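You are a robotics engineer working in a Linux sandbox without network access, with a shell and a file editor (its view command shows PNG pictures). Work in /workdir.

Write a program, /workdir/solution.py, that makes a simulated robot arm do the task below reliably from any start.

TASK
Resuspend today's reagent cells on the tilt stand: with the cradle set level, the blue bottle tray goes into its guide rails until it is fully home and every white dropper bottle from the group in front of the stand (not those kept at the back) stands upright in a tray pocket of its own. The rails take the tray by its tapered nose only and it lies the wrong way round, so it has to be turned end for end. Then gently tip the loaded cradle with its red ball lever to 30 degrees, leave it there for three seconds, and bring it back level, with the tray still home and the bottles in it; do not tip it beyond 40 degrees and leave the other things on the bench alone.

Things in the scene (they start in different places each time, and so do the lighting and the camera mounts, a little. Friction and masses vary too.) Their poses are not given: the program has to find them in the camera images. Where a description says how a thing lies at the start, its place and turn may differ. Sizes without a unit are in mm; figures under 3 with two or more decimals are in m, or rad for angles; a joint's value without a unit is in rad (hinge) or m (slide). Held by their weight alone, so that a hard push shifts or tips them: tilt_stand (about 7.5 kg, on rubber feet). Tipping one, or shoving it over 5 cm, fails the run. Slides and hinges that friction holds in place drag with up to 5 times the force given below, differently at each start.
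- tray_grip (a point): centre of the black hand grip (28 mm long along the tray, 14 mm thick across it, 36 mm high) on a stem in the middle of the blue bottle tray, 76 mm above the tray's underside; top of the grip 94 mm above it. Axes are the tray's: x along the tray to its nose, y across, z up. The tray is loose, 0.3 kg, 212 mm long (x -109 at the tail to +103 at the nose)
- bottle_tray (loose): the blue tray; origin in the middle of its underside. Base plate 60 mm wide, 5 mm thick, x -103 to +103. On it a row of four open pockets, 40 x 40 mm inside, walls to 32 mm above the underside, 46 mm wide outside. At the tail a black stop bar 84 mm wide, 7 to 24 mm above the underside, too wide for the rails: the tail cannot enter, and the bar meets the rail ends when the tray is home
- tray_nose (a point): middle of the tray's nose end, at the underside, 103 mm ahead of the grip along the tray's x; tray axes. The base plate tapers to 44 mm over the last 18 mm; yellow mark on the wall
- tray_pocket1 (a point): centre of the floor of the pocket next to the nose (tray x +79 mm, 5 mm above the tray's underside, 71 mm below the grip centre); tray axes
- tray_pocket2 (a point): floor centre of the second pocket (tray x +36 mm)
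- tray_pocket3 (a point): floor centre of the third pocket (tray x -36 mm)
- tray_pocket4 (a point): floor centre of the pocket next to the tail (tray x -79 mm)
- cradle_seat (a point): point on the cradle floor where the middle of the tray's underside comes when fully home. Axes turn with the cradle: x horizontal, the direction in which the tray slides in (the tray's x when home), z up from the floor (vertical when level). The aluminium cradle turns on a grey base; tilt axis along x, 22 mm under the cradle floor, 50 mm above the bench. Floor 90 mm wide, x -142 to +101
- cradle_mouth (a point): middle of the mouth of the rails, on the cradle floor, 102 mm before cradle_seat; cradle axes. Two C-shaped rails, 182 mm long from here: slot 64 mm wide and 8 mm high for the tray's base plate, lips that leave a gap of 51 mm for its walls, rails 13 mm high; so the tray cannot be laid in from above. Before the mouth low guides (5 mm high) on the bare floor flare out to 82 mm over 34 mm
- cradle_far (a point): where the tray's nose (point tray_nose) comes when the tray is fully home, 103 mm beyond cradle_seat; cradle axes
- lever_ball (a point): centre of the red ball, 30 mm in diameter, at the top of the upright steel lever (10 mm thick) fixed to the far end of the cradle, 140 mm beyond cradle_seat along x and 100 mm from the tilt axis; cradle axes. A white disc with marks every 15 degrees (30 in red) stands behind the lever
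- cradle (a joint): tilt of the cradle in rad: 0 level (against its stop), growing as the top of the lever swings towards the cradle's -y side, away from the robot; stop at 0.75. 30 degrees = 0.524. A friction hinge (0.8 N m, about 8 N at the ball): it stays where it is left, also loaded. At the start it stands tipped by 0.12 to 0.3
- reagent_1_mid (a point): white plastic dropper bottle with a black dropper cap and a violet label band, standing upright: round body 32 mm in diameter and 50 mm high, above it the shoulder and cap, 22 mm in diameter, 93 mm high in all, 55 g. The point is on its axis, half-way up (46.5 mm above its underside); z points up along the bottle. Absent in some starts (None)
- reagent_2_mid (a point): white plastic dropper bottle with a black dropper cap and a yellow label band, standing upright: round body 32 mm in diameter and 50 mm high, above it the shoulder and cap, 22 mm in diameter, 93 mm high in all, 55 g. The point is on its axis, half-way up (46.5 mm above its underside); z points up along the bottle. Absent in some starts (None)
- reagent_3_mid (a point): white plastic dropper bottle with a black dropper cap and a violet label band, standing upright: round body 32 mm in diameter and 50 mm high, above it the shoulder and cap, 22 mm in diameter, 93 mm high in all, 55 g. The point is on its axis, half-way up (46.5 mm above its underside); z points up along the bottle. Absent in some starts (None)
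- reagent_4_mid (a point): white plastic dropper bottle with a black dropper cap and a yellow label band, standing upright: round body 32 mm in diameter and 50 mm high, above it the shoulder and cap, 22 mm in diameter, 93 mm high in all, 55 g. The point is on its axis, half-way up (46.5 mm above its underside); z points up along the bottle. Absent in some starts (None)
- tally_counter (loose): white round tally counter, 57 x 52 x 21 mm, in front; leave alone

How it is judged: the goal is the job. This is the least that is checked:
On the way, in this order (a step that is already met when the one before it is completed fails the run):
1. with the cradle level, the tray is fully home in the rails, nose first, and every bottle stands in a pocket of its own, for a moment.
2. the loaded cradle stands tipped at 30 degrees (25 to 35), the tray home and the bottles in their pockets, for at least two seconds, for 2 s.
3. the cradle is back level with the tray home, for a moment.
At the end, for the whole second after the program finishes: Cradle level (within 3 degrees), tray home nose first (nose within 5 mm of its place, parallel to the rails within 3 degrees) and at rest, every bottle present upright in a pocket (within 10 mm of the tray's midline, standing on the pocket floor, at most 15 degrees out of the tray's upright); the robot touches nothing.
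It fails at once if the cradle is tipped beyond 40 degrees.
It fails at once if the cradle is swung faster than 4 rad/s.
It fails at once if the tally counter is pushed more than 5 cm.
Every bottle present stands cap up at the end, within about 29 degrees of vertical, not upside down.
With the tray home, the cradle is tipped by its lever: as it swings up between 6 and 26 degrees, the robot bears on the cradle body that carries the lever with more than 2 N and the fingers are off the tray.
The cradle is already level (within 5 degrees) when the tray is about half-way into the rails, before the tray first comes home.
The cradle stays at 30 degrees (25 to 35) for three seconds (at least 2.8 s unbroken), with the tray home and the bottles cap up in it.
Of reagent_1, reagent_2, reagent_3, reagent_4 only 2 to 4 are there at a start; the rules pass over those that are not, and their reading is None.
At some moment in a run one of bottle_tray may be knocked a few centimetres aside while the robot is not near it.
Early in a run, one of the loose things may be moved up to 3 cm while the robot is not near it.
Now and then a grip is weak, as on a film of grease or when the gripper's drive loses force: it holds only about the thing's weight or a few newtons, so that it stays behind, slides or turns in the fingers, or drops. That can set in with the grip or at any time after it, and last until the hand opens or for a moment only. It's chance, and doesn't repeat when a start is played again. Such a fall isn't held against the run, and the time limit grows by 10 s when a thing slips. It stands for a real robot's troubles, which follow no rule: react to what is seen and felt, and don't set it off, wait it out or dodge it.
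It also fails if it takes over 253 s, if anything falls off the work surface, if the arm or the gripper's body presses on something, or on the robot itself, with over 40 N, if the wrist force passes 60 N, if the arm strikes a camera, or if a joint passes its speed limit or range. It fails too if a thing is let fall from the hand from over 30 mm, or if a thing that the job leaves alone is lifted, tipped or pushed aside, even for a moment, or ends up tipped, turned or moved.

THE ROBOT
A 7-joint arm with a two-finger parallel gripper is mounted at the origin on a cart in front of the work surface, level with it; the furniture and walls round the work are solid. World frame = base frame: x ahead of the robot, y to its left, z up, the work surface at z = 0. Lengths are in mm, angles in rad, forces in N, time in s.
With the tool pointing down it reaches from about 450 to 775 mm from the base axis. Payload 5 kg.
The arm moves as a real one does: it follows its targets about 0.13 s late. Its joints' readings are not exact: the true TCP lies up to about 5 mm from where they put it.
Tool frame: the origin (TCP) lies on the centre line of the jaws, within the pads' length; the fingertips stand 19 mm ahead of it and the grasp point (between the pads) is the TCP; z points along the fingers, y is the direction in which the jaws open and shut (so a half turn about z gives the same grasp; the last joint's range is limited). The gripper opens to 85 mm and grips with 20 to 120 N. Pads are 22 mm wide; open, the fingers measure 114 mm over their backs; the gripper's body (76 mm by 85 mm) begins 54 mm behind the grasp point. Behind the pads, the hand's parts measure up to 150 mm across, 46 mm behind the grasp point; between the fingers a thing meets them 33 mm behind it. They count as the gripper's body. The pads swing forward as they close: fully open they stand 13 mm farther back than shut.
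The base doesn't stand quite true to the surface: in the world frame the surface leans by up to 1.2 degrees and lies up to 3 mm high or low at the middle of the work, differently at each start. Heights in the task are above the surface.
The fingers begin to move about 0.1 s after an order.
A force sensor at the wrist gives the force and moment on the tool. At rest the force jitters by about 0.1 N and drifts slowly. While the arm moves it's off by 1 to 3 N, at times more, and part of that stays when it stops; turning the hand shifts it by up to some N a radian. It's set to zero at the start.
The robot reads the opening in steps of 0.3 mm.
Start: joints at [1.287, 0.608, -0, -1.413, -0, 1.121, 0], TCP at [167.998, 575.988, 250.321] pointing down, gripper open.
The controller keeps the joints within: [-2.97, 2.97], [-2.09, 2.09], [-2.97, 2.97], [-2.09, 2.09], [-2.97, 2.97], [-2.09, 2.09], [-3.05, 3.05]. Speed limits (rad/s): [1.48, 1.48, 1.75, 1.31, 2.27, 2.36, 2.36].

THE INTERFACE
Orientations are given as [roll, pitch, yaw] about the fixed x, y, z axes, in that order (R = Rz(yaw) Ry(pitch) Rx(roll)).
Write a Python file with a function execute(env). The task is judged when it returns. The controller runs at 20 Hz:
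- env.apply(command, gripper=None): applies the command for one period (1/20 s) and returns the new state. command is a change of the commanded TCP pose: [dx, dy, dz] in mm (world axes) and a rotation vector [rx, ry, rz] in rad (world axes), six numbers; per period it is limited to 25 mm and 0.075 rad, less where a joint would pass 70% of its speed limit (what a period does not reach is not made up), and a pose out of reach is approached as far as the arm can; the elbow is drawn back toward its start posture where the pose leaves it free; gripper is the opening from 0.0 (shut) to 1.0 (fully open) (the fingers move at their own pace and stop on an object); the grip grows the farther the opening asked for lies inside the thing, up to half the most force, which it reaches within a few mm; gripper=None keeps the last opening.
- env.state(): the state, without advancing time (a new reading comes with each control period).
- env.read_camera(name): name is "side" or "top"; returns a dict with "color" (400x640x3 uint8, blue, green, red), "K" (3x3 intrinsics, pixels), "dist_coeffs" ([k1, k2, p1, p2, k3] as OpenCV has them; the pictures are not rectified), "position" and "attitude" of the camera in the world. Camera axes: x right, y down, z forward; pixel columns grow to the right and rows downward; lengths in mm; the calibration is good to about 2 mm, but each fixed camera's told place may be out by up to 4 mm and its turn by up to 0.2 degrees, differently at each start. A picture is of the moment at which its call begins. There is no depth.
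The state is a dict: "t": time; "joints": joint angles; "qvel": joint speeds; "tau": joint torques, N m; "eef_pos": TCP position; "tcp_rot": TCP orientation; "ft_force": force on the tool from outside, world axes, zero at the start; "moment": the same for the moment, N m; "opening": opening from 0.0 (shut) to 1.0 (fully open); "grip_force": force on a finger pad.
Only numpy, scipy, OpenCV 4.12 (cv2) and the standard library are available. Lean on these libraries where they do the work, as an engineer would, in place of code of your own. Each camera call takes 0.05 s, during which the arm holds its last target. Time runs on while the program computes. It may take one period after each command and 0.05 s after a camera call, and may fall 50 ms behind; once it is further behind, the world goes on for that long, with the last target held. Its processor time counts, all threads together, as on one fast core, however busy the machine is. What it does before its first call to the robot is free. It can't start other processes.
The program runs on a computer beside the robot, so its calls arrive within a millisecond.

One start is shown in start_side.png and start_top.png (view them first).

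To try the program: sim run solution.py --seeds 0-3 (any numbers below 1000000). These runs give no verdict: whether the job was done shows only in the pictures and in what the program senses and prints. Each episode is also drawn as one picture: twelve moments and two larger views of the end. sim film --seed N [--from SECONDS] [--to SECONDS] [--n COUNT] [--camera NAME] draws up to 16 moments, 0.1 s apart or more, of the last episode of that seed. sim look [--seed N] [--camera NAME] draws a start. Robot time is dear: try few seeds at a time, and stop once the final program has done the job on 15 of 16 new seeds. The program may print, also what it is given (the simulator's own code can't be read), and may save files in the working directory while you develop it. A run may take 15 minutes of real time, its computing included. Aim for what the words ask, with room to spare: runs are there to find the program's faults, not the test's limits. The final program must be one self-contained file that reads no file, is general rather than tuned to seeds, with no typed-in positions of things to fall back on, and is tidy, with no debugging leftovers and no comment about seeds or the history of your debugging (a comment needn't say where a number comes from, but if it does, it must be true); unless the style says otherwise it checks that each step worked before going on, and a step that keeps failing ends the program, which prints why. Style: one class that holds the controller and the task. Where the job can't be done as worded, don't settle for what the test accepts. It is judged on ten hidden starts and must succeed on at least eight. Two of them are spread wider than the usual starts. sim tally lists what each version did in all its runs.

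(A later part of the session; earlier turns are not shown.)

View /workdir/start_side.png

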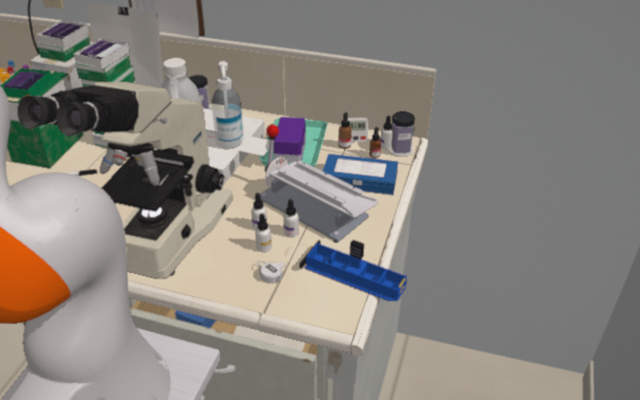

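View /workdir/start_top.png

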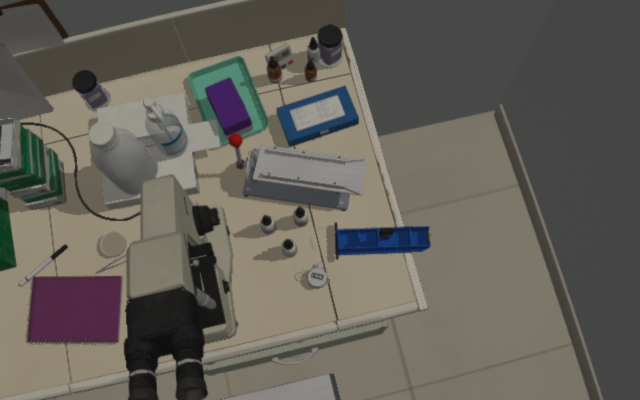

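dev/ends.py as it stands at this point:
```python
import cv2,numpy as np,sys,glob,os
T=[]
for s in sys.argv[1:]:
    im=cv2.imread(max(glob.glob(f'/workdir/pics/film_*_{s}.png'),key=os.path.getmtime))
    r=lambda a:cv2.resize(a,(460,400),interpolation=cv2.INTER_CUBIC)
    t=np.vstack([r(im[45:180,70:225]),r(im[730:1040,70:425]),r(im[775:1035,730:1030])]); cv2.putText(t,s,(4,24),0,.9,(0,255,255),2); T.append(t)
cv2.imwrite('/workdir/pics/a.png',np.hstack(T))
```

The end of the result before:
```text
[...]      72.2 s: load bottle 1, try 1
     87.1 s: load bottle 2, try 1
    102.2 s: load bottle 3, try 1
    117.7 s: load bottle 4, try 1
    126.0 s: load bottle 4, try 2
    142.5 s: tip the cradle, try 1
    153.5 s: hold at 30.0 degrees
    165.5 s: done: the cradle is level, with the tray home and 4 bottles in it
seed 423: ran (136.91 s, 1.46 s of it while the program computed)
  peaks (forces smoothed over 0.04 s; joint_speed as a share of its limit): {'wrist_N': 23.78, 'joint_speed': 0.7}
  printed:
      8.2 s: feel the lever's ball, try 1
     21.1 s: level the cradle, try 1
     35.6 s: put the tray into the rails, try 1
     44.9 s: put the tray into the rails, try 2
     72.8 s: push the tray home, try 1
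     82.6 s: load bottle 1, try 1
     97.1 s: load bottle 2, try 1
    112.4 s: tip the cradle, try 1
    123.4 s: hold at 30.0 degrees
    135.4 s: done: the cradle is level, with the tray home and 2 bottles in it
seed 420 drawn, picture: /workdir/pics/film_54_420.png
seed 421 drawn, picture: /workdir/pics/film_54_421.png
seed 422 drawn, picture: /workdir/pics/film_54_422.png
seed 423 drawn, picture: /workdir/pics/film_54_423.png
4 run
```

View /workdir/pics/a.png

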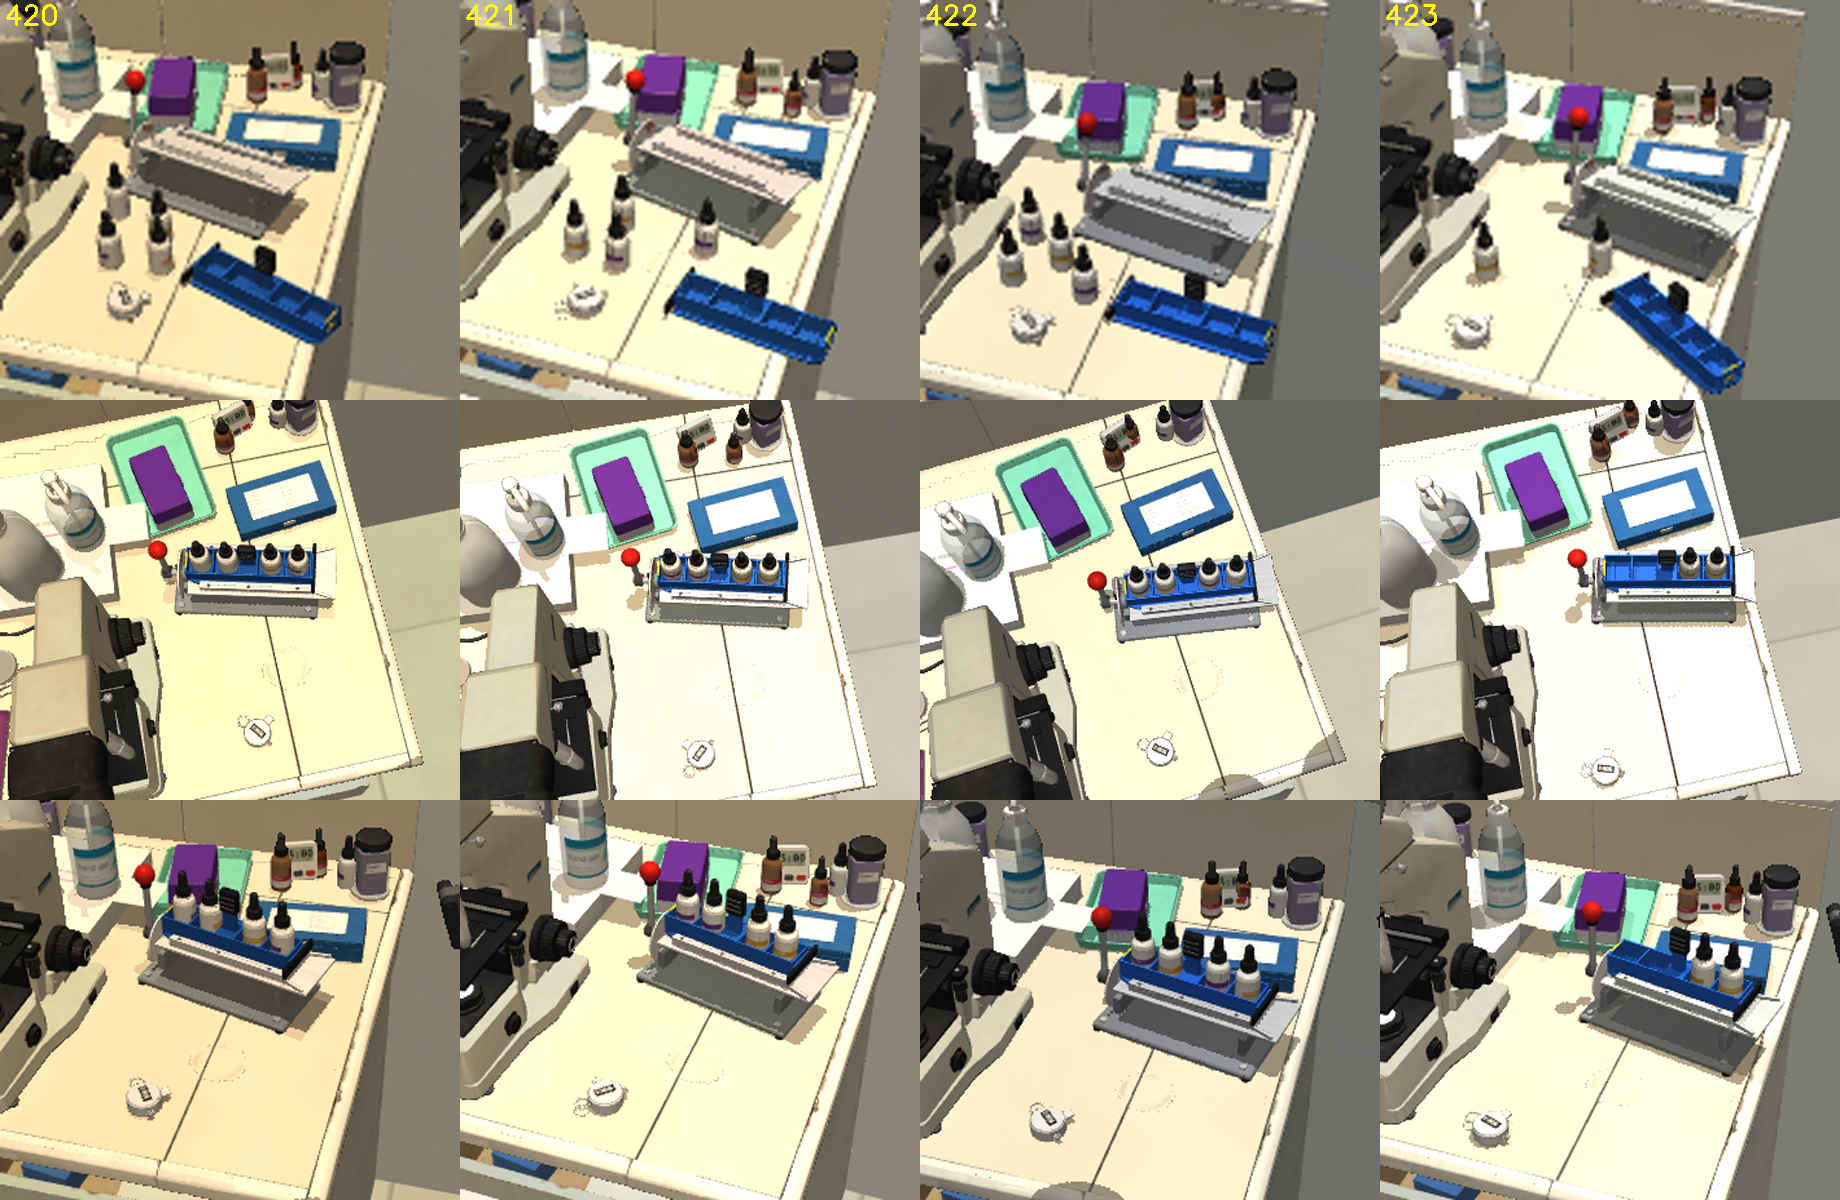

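```bash
cd /workdir; sim run solution.py --seeds 424-427; python3 dev/ends.py 424 425 426 427
```

View /workdir/pics/a.png

```text
seed 424: ran (155.2 s, 1.2 s of it while the program computed)
  peaks (forces smoothed over 0.04 s; joint_speed as a share of its limit): {'wrist_N': 22.88, 'joint_speed': 0.7}
  printed:
      8.2 s: feel the lever's ball, try 1
     20.7 s: level the cradle, try 1
     34.4 s: put the tray into the rails, try 1
     61.8 s: push the tray home, try 1
     71.5 s: load bottle 1, try 1
     86.3 s: load bottle 2, try 1
    100.7 s: load bottle 3, try 1
    115.4 s: load bottle 4, try 1
    130.5 s: tip the cradle, try 1
    141.6 s: hold at 30.0 degrees
    153.7 s: done: the cradle is level, with the tray home and 4 bottles in it
seed 425: ran (164.85 s, 1.55 s of it while the program computed)
  peaks (forces smoothed over 0.04 s; joint_speed as a share of its limit): {'wrist_N': 20.2, 'joint_speed': 0.7}
  printed:
      8.2 s: feel the lever's ball, try 1
     20.7 s: level the cradle, try 1
     35.4 s: put the tray into the rails, try 1
     63.0 s: push the tray home, try 1
     72.6 s: load bottle 1, try 1
     88.0 s: load bottle 2, try 1
    103.0 s: load bottle 3, try 1
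    110.9 s: load bottle 3, try 2
    125.3 s: load bottle 4, try 1
    140.5 s: tip the cradle, try 1
    151.4 s: hold at 30.5 degrees
    163.3 s: done: the cradle is level, with the tray home and 4 bottles in it
seed 426: ran (142.92 s, 1.07 s of it while the program computed)
  peaks (forces smoothed over 0.04 s; joint_speed as a share of its limit): {'wrist_N': 20.88, 'joint_speed': 0.7}
  printed:
      8.2 s: feel the lever's ball, try 1
     21.7 s: level the cradle, try 1
     35.6 s: put the tray into the rails, try 1
     63.9 s: push the tray home, try 1
     73.6 s: load bottle 1, try 1
     88.3 s: load bottle 2, try 1
    103.5 s: load bottle 3, try 1
    118.4 s: tip the cradle, try 1
    129.5 s: hold at 30.5 degrees
    141.5 s: done: the cradle is level, with the tray home and 3 bottles in it
seed 427: ran (126.06 s, 1.26 s of it while the program computed)
  peaks (forces smoothed over 0.04 s; joint_speed as a share of its limit): {'wrist_N': 25.7, 'joint_speed': 0.7}
  printed:
      8.2 s: feel the lever's ball, try 1
     20.9 s: level the cradle, try 1
     35.0 s: put the tray into the rails, try 1
     62.4 s: push the tray home, try 1
     71.9 s: load bottle 1, try 1
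     86.3 s: load bottle 2, try 1
    101.1 s: tip the cradle, try 1
    112.3 s: hold at 29.8 degrees
    124.6 s: done: the cradle is level, with the tray home and 2 bottles in it
seed 424 drawn, picture: /workdir/pics/film_58_424.png
seed 425 drawn, picture: /workdir/pics/film_58_425.png
seed 426 drawn, picture: /workdir/pics/film_58_426.png
seed 427 drawn, picture: /workdir/pics/film_58_427.png
4 run
```

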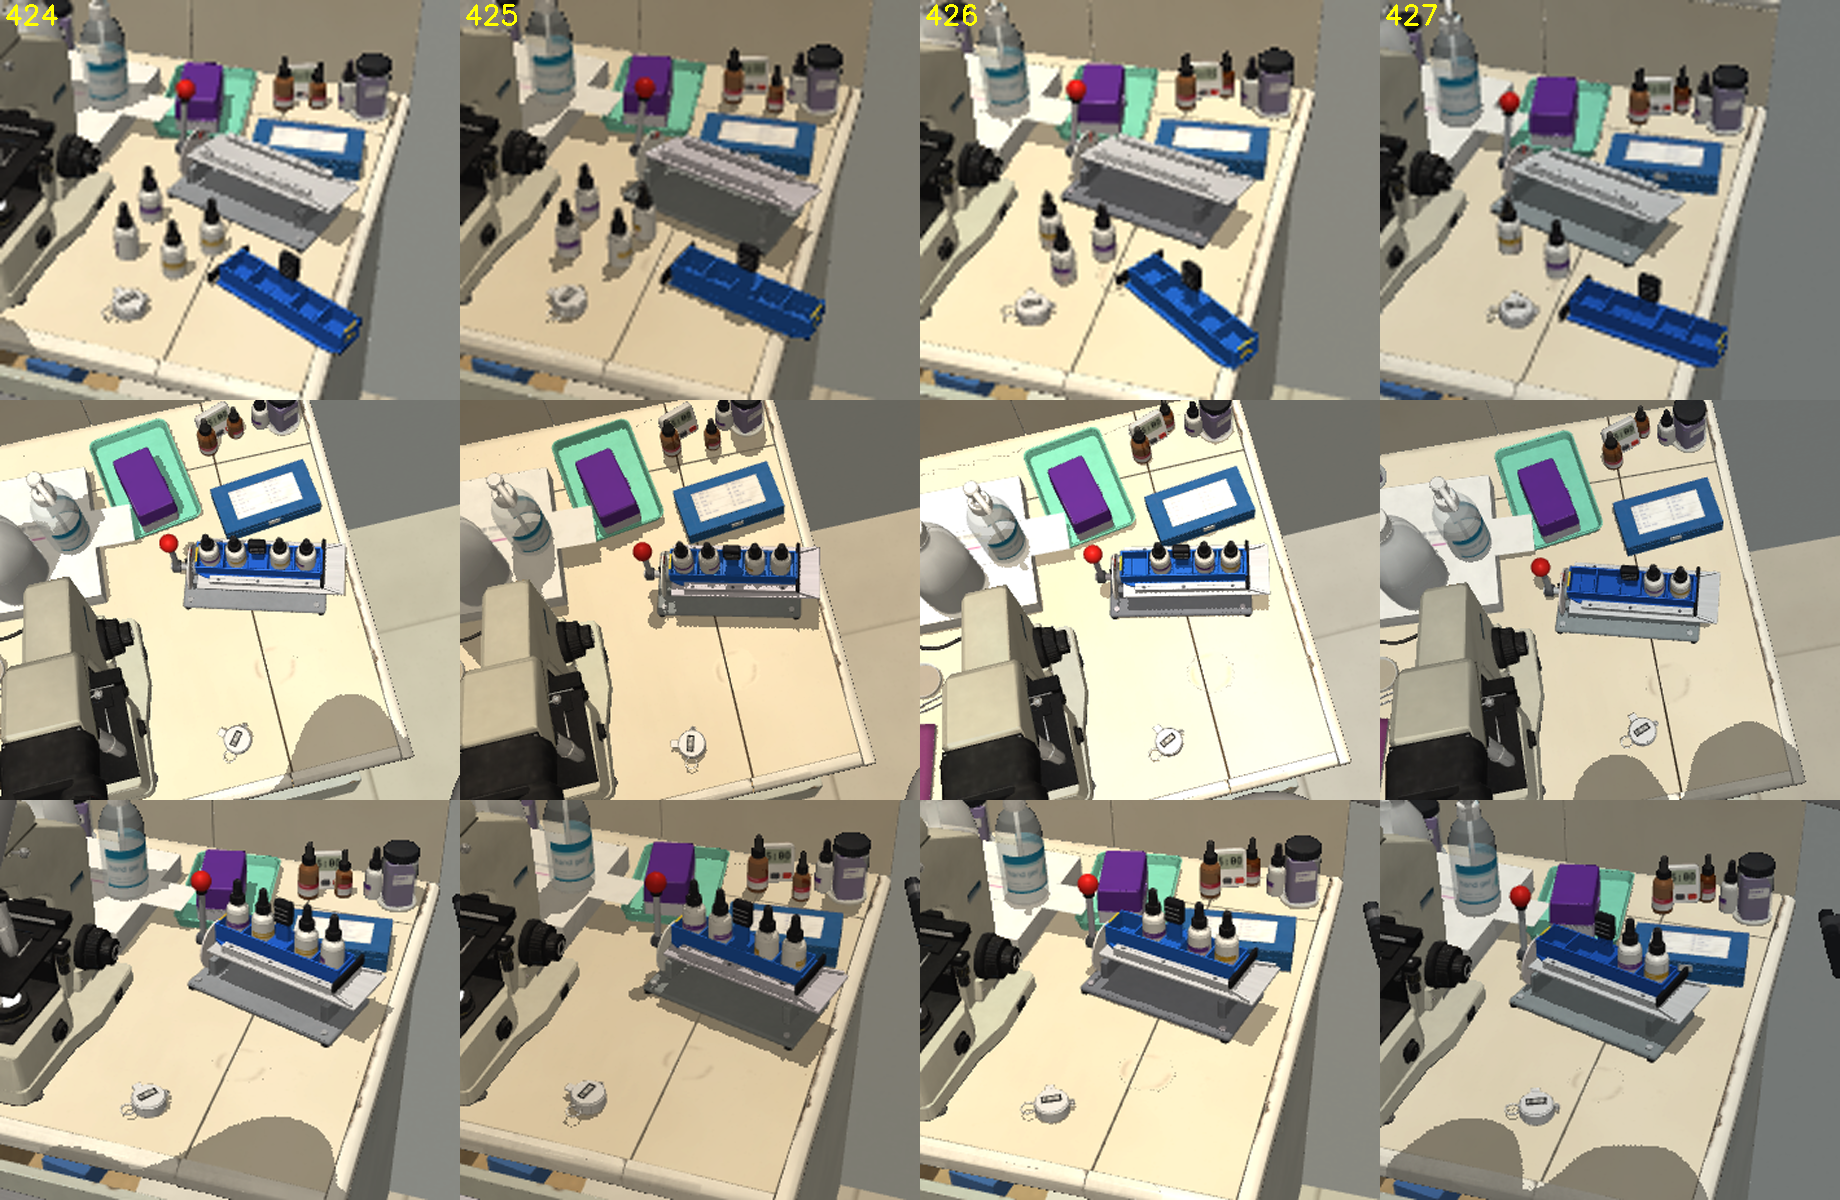

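```bash
cd /workdir; sim run solution.py --seeds 428-431; python3 dev/ends.py 428 429 430 431
```

View /workdir/pics/a.png

```text
seed 428: ran (156.73 s, 1.23 s of it while the program computed)
  peaks (forces smoothed over 0.04 s; joint_speed as a share of its limit): {'wrist_N': 22.55, 'joint_speed': 0.7}
  printed:
      8.2 s: feel the lever's ball, try 1
     20.4 s: level the cradle, try 1
     35.1 s: put the tray into the rails, try 1
     62.3 s: push the tray home, try 1
     72.0 s: load bottle 1, try 1
     87.8 s: load bottle 2, try 1
    102.5 s: load bottle 3, try 1
    117.0 s: load bottle 4, try 1
    131.8 s: tip the cradle, try 1
    143.1 s: hold at 30.5 degrees
    155.2 s: done: the cradle is level, with the tray home and 4 bottles in it
seed 429: ran (149.72 s, 1.38 s of it while the program computed)
  peaks (forces smoothed over 0.04 s; joint_speed as a share of its limit): {'wrist_N': 21.92, 'joint_speed': 0.7}
  printed:
      8.2 s: feel the lever's ball, try 1
     22.2 s: level the cradle, try 1
     36.2 s: put the tray into the rails, try 1
     68.9 s: push the tray home, try 1
     78.1 s: load bottle 1, try 1
     93.7 s: load bottle 2, try 1
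    109.3 s: load bottle 3, try 1
    124.8 s: tip the cradle, try 1
    136.1 s: hold at 30.3 degrees
    148.3 s: done: the cradle is level, with the tray home and 3 bottles in it
seed 430: ran (147.73 s, 1.23 s of it while the program computed)
  peaks (forces smoothed over 0.04 s; joint_speed as a share of its limit): {'wrist_N': 23.86, 'joint_speed': 0.7}
  printed:
     14.3 s: feel the lever's ball, try 1
     26.9 s: level the cradle, try 1
     41.2 s: put the tray into the rails, try 1
     68.3 s: push the tray home, try 1
     78.1 s: load bottle 1, try 1
     92.9 s: load bottle 2, try 1
    107.5 s: load bottle 3, try 1
    122.5 s: tip the cradle, try 1
    133.8 s: hold at 30.3 degrees
    146.2 s: done: the cradle is level, with the tray home and 3 bottles in it
seed 431: ran (143.22 s, 1.22 s of it while the program computed)
  peaks (forces smoothed over 0.04 s; joint_speed as a share of its limit): {'wrist_N': 22.17, 'joint_speed': 0.7}
  printed:
      8.2 s: feel the lever's ball, try 1
     21.3 s: level the cradle, try 1
     36.0 s: put the tray into the rails, try 1
     63.4 s: push the tray home, try 1
     73.1 s: load bottle 1, try 1
     88.3 s: load bottle 2, try 1
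    102.4 s: load bottle 3, try 1
    118.2 s: tip the cradle, try 1
    129.5 s: hold at 30.3 degrees
    141.7 s: done: the cradle is level, with the tray home and 3 bottles in it
seed 428 drawn, picture: /workdir/pics/film_62_428.png
seed 429 drawn, picture: /workdir/pics/film_62_429.png
seed 430 drawn, picture: /workdir/pics/film_62_430.png
seed 431 drawn, picture: /workdir/pics/film_62_431.png
4 run
```

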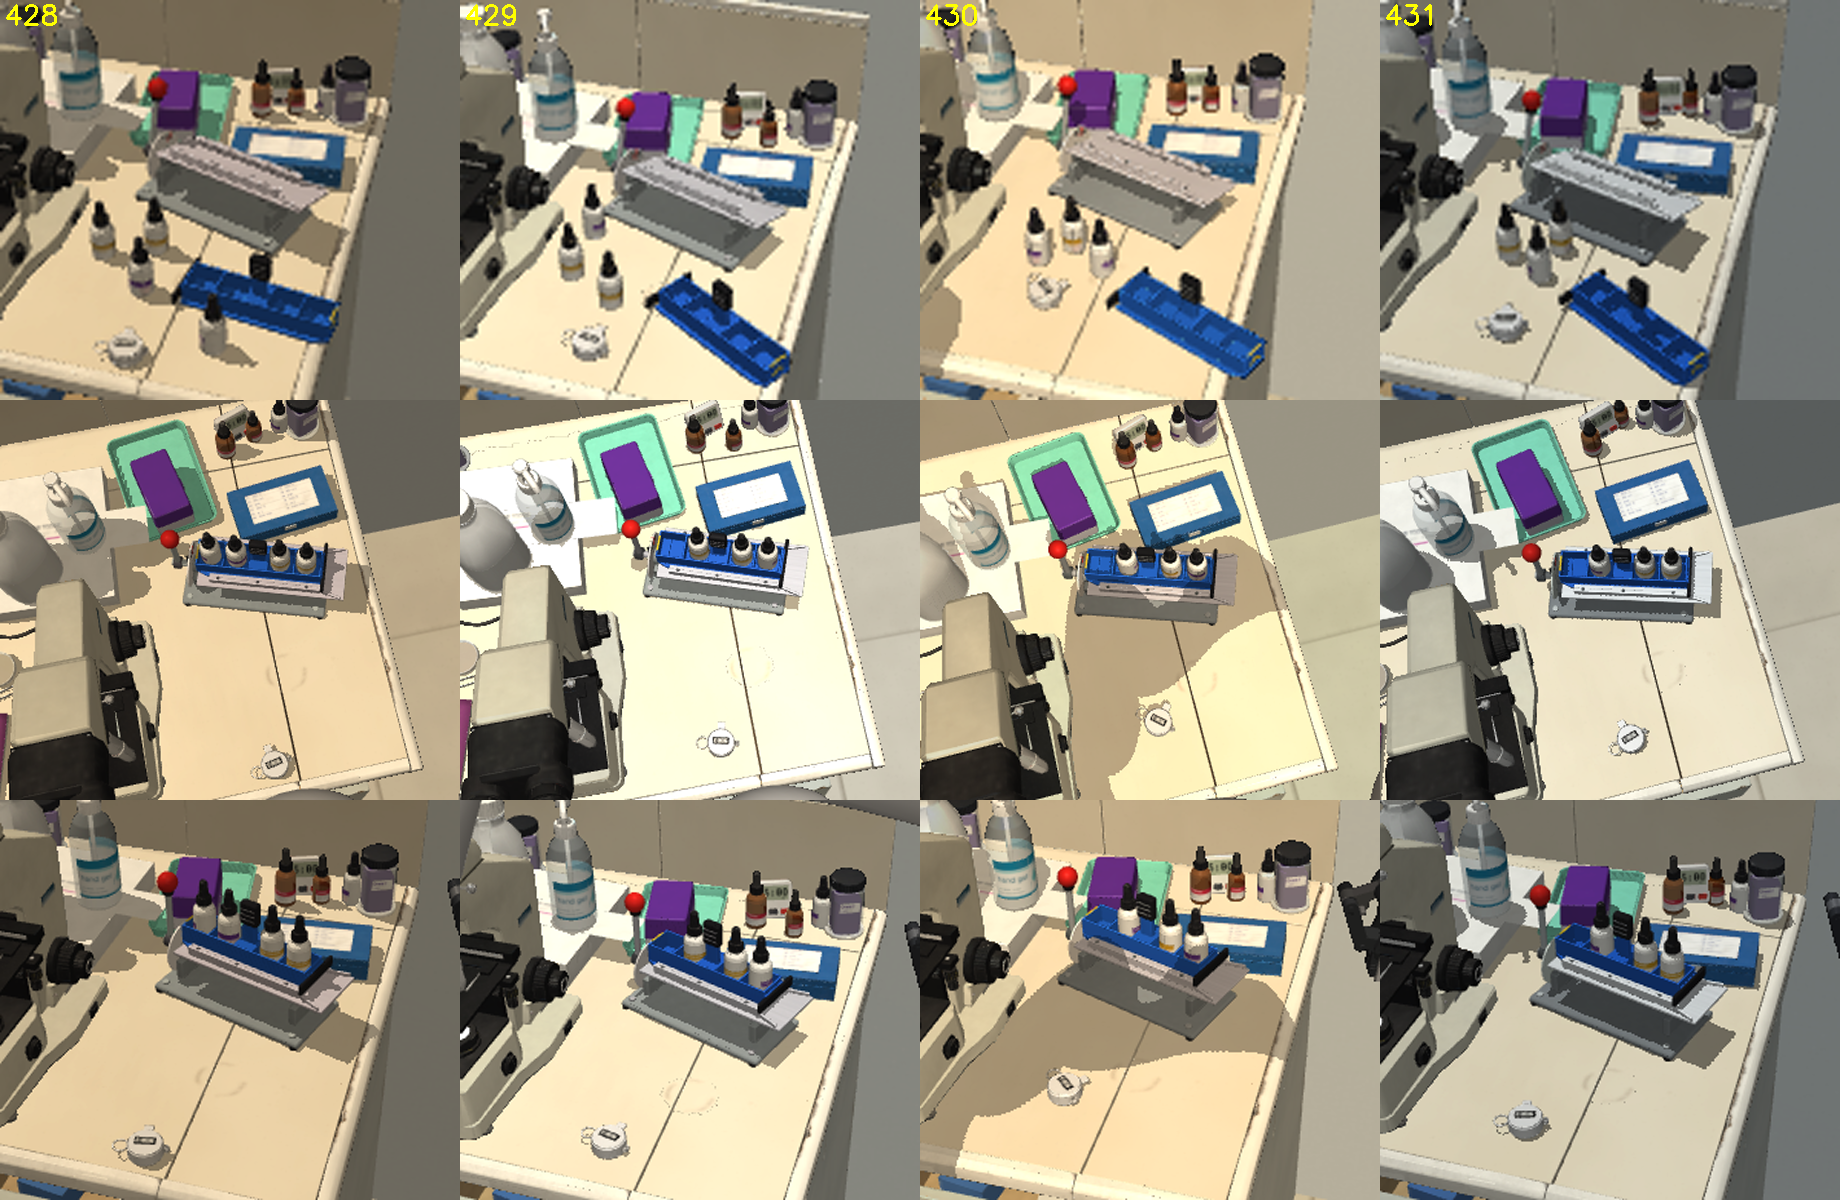

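```bash
cd /workdir; sim run solution.py --seeds 432-435; python3 dev/ends.py 432 433 434 435; sim tally | tail -14
```

View /workdir/pics/a.png

```text
seed 432: ran (157.19 s, 1.29 s of it while the program computed)
  peaks (forces smoothed over 0.04 s; joint_speed as a share of its limit): {'wrist_N': 22.3, 'joint_speed': 0.7}
  printed:
      8.2 s: feel the lever's ball, try 1
     20.4 s: level the cradle, try 1
     34.8 s: put the tray into the rails, try 1
     62.7 s: push the tray home, try 1
     72.3 s: load bottle 1, try 1
     87.2 s: load bottle 2, try 1
    102.0 s: load bottle 3, try 1
    117.3 s: load bottle 4, try 1
    132.7 s: tip the cradle, try 1
    143.7 s: hold at 30.0 degrees
    155.8 s: done: the cradle is level, with the tray home and 4 bottles in it
seed 433: ran (131.87 s, 1.12 s of it while the program computed)
  peaks (forces smoothed over 0.04 s; joint_speed as a share of its limit): {'wrist_N': 22.46, 'joint_speed': 0.7}
  printed:
      8.2 s: feel the lever's ball, try 1
     21.8 s: level the cradle, try 1
     35.1 s: put the tray into the rails, try 1
     66.8 s: push the tray home, try 1
     76.4 s: load bottle 1, try 1
     91.4 s: load bottle 2, try 1
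    106.7 s: tip the cradle, try 1
    118.0 s: hold at 30.0 degrees
    130.4 s: done: the cradle is level, with the tray home and 2 bottles in it
seed 434: ran (155.08 s, 1.23 s of it while the program computed)
  peaks (forces smoothed over 0.04 s; joint_speed as a share of its limit): {'wrist_N': 21.42, 'joint_speed': 0.7}
  printed:
      8.2 s: feel the lever's ball, try 1
     20.6 s: level the cradle, try 1
     34.4 s: put the tray into the rails, try 1
     62.1 s: push the tray home, try 1
     71.7 s: load bottle 1, try 1
     86.5 s: load bottle 2, try 1
    100.8 s: load bottle 3, try 1
    115.5 s: load bottle 4, try 1
    130.2 s: tip the cradle, try 1
    141.5 s: hold at 30.5 degrees
    153.6 s: done: the cradle is level, with the tray home and 4 bottles in it
seed 435: ran (125.28 s, 1.23 s of it while the program computed)
  peaks (forces smoothed over 0.04 s; joint_speed as a share of its limit): {'wrist_N': 22.61, 'joint_speed': 0.7}
  printed:
      8.2 s: feel the lever's ball, try 1
     20.4 s: level the cradle, try 1
     34.3 s: put the tray into the rails, try 1
     61.2 s: push the tray home, try 1
     70.7 s: load bottle 1, try 1
     85.3 s: load bottle 2, try 1
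    100.5 s: tip the cradle, try 1
    111.7 s: hold at 30.5 degrees
    123.8 s: done: the cradle is level, with the tray home and 2 bottles in it
seed 432 drawn, picture: /workdir/pics/film_66_432.png
seed 433 drawn, picture: /workdir/pics/film_66_433.png
seed 434 drawn, picture: /workdir/pics/film_66_434.png
seed 435 drawn, picture: /workdir/pics/film_66_435.png
4 run
versions 1-13: 28 runs
version 14, dev/trial.py: 1 runs, on seeds 10; peak wrist force 25 N, highest fall 22 mm, largest shift of a thing to be left alone 0 mm
version 15, solution.py: 4 runs, on seeds 100-103; peak wrist force 40 N, highest fall 0 mm, largest shift of a thing to be left alone 0 mm
version 16, dev/trial.py: 1 runs, on seeds 100; peak wrist force 18 N, highest fall 0 mm, largest shift of a thing to be left alone 0 mm
version 17, dev/trial.py: 1 runs, on seeds 102; peak wrist force 40 N, highest fall 0 mm, largest shift of a thing to be left alone 0 mm
version 18, dev/trial.py: 2 runs, on seeds 347,354; peak wrist force 23 N, highest fall 0 mm, largest shift of a thing to be left alone 0 mm
version 19, solution.py: 4 runs, on seeds 400-403; peak wrist force 24 N, highest fall 0 mm, largest shift of a thing to be left alone 0 mm
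version 20, dev/trial.py: 2 runs, on seeds 401-402; peak wrist force 0 N, highest fall 0 mm, largest shift of a thing to be left alone 0 mm
version 21, dev/trial.py: 1 runs, on seeds 401; peak wrist force 3 N, highest fall 0 mm, largest shift of a thing to be left alone 0 mm
version 22, dev/trial.py: 1 runs, on seeds 401; peak wrist force 24 N, highest fall 0 mm, largest shift of a thing to be left alone 0 mm
version 23, solution.py: 4 runs, on seeds 410-413; peak wrist force 31 N, highest fall 10 mm, largest shift of a thing to be left alone 0 mm
version 24, dev/trial.py: 1 runs, on seeds 412; peak wrist force 24 N, highest fall 10 mm, largest shift of a thing to be left alone 0 mm
version 25, solution.py as it stands: 16 runs, on seeds 420-435; peak wrist force 26 N, highest fall 0 mm, largest shift of a thing to be left alone 0 mm
```

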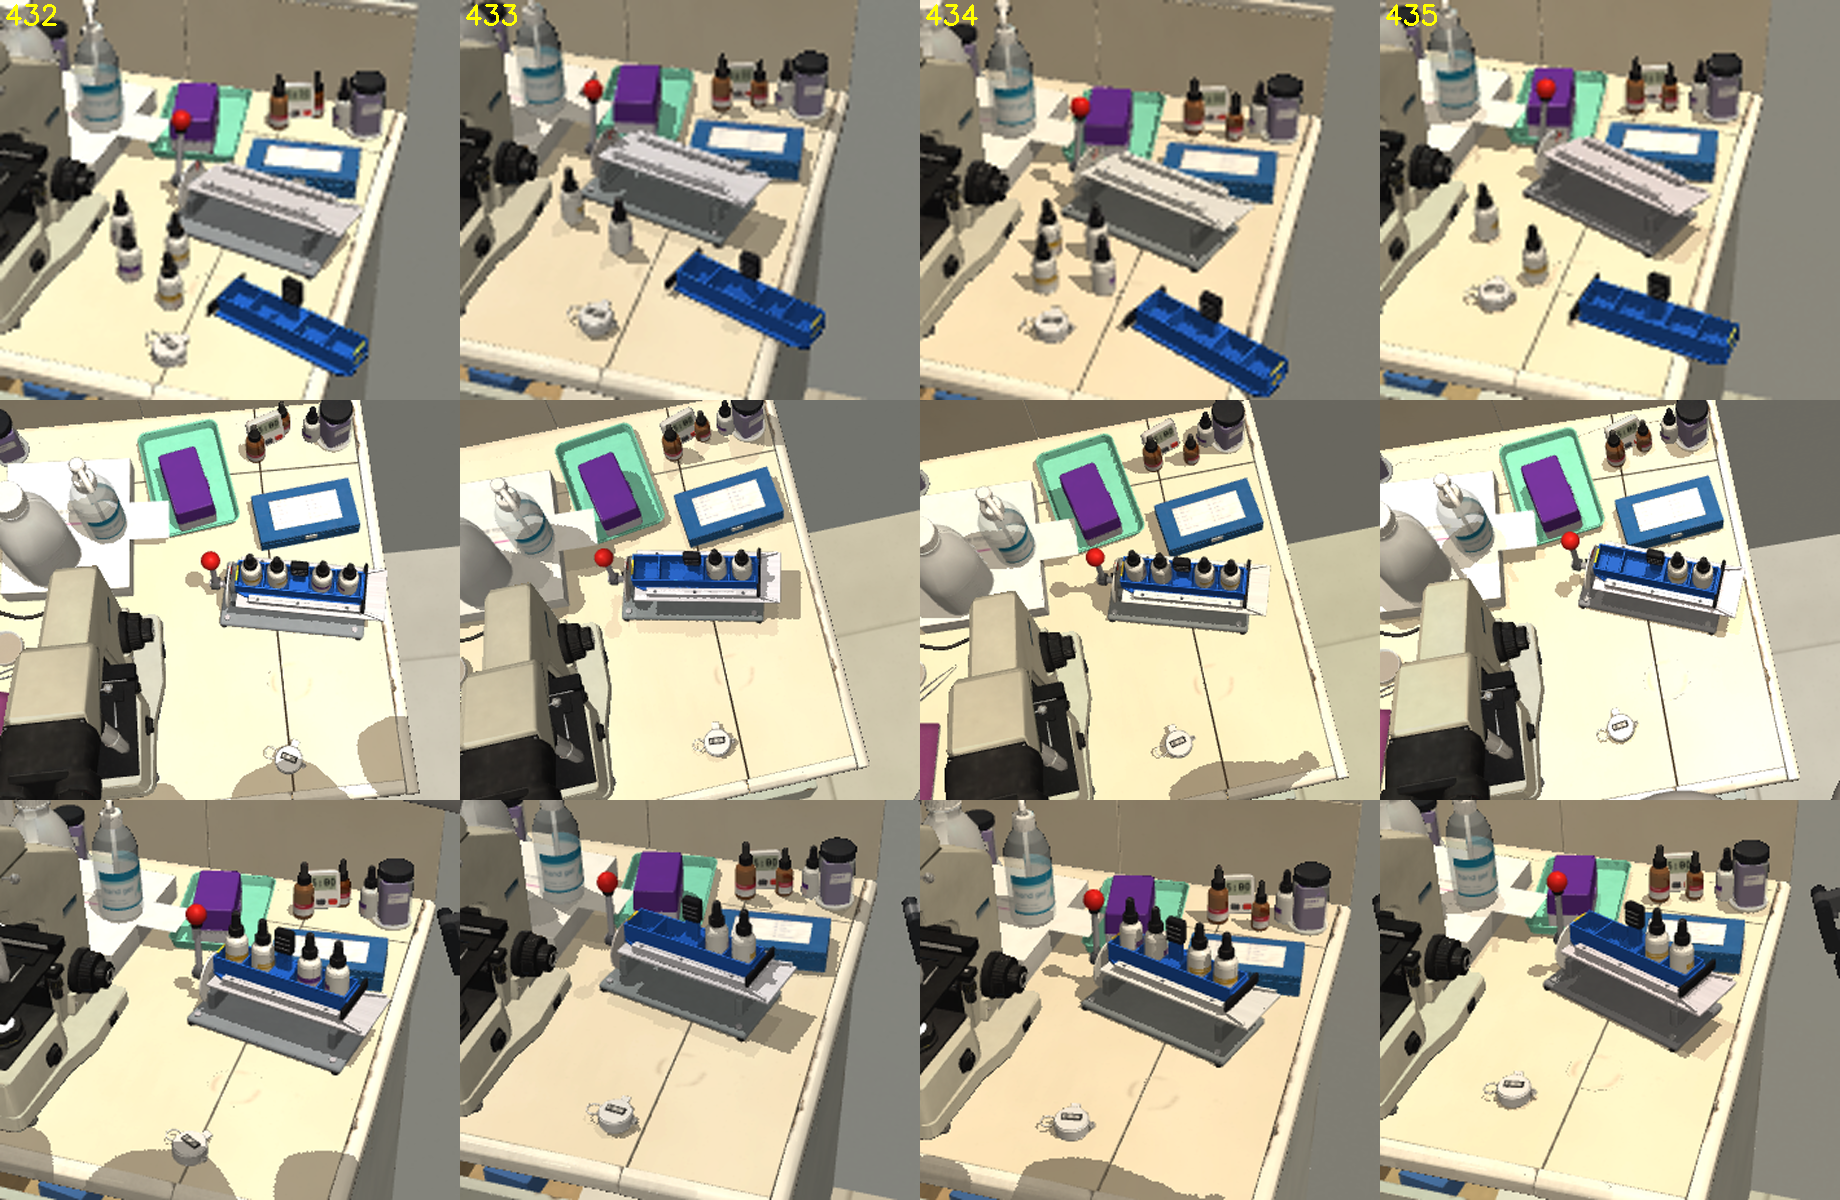

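Call bash:
```json
{"restart": true}
```

```bash
cd /workdir && python3 - <<'E'
import re,ast
s=open('solution.py').read(); t=ast.parse(s)
names=[n.id for a in t.body if isinstance(a,ast.Assign) for x in a.targets for n in ast.walk(x) if isinstance(n,ast.Name)]+[n.name for n in ast.walk(t) if isinstance(n,ast.FunctionDef)]
print('unused',[n for n in names if len(re.findall(r'\b'+n+r'\b',s))<2],'classes',[n.name for n in t.body if isinstance(n,ast.ClassDef)])
E
grep -nEi "seed|debug|todo|pickle|open\(|imwrite|print\(|^import|^from" solution.py; awk 'length>100{print FNR}' solution.py; timeout 30 sim tally | tail -1
```

```text
unused ['execute', '__init__'] classes ['TiltStandJob']
11:from collections import Counter
12:from itertools import product
14:import cv2
15:import numpy as np
16:from scipy import ndimage, optimize
17:from scipy.spatial.transform import Rotation
1168:        print(f"{self.state['t']:5.1f} s: {message}")
version 25, solution.py as it stands: 16 runs, on seeds 420-435; peak wrist force 26 N, highest fall 0 mm, largest shift of a thing to be left alone 0 mm
```

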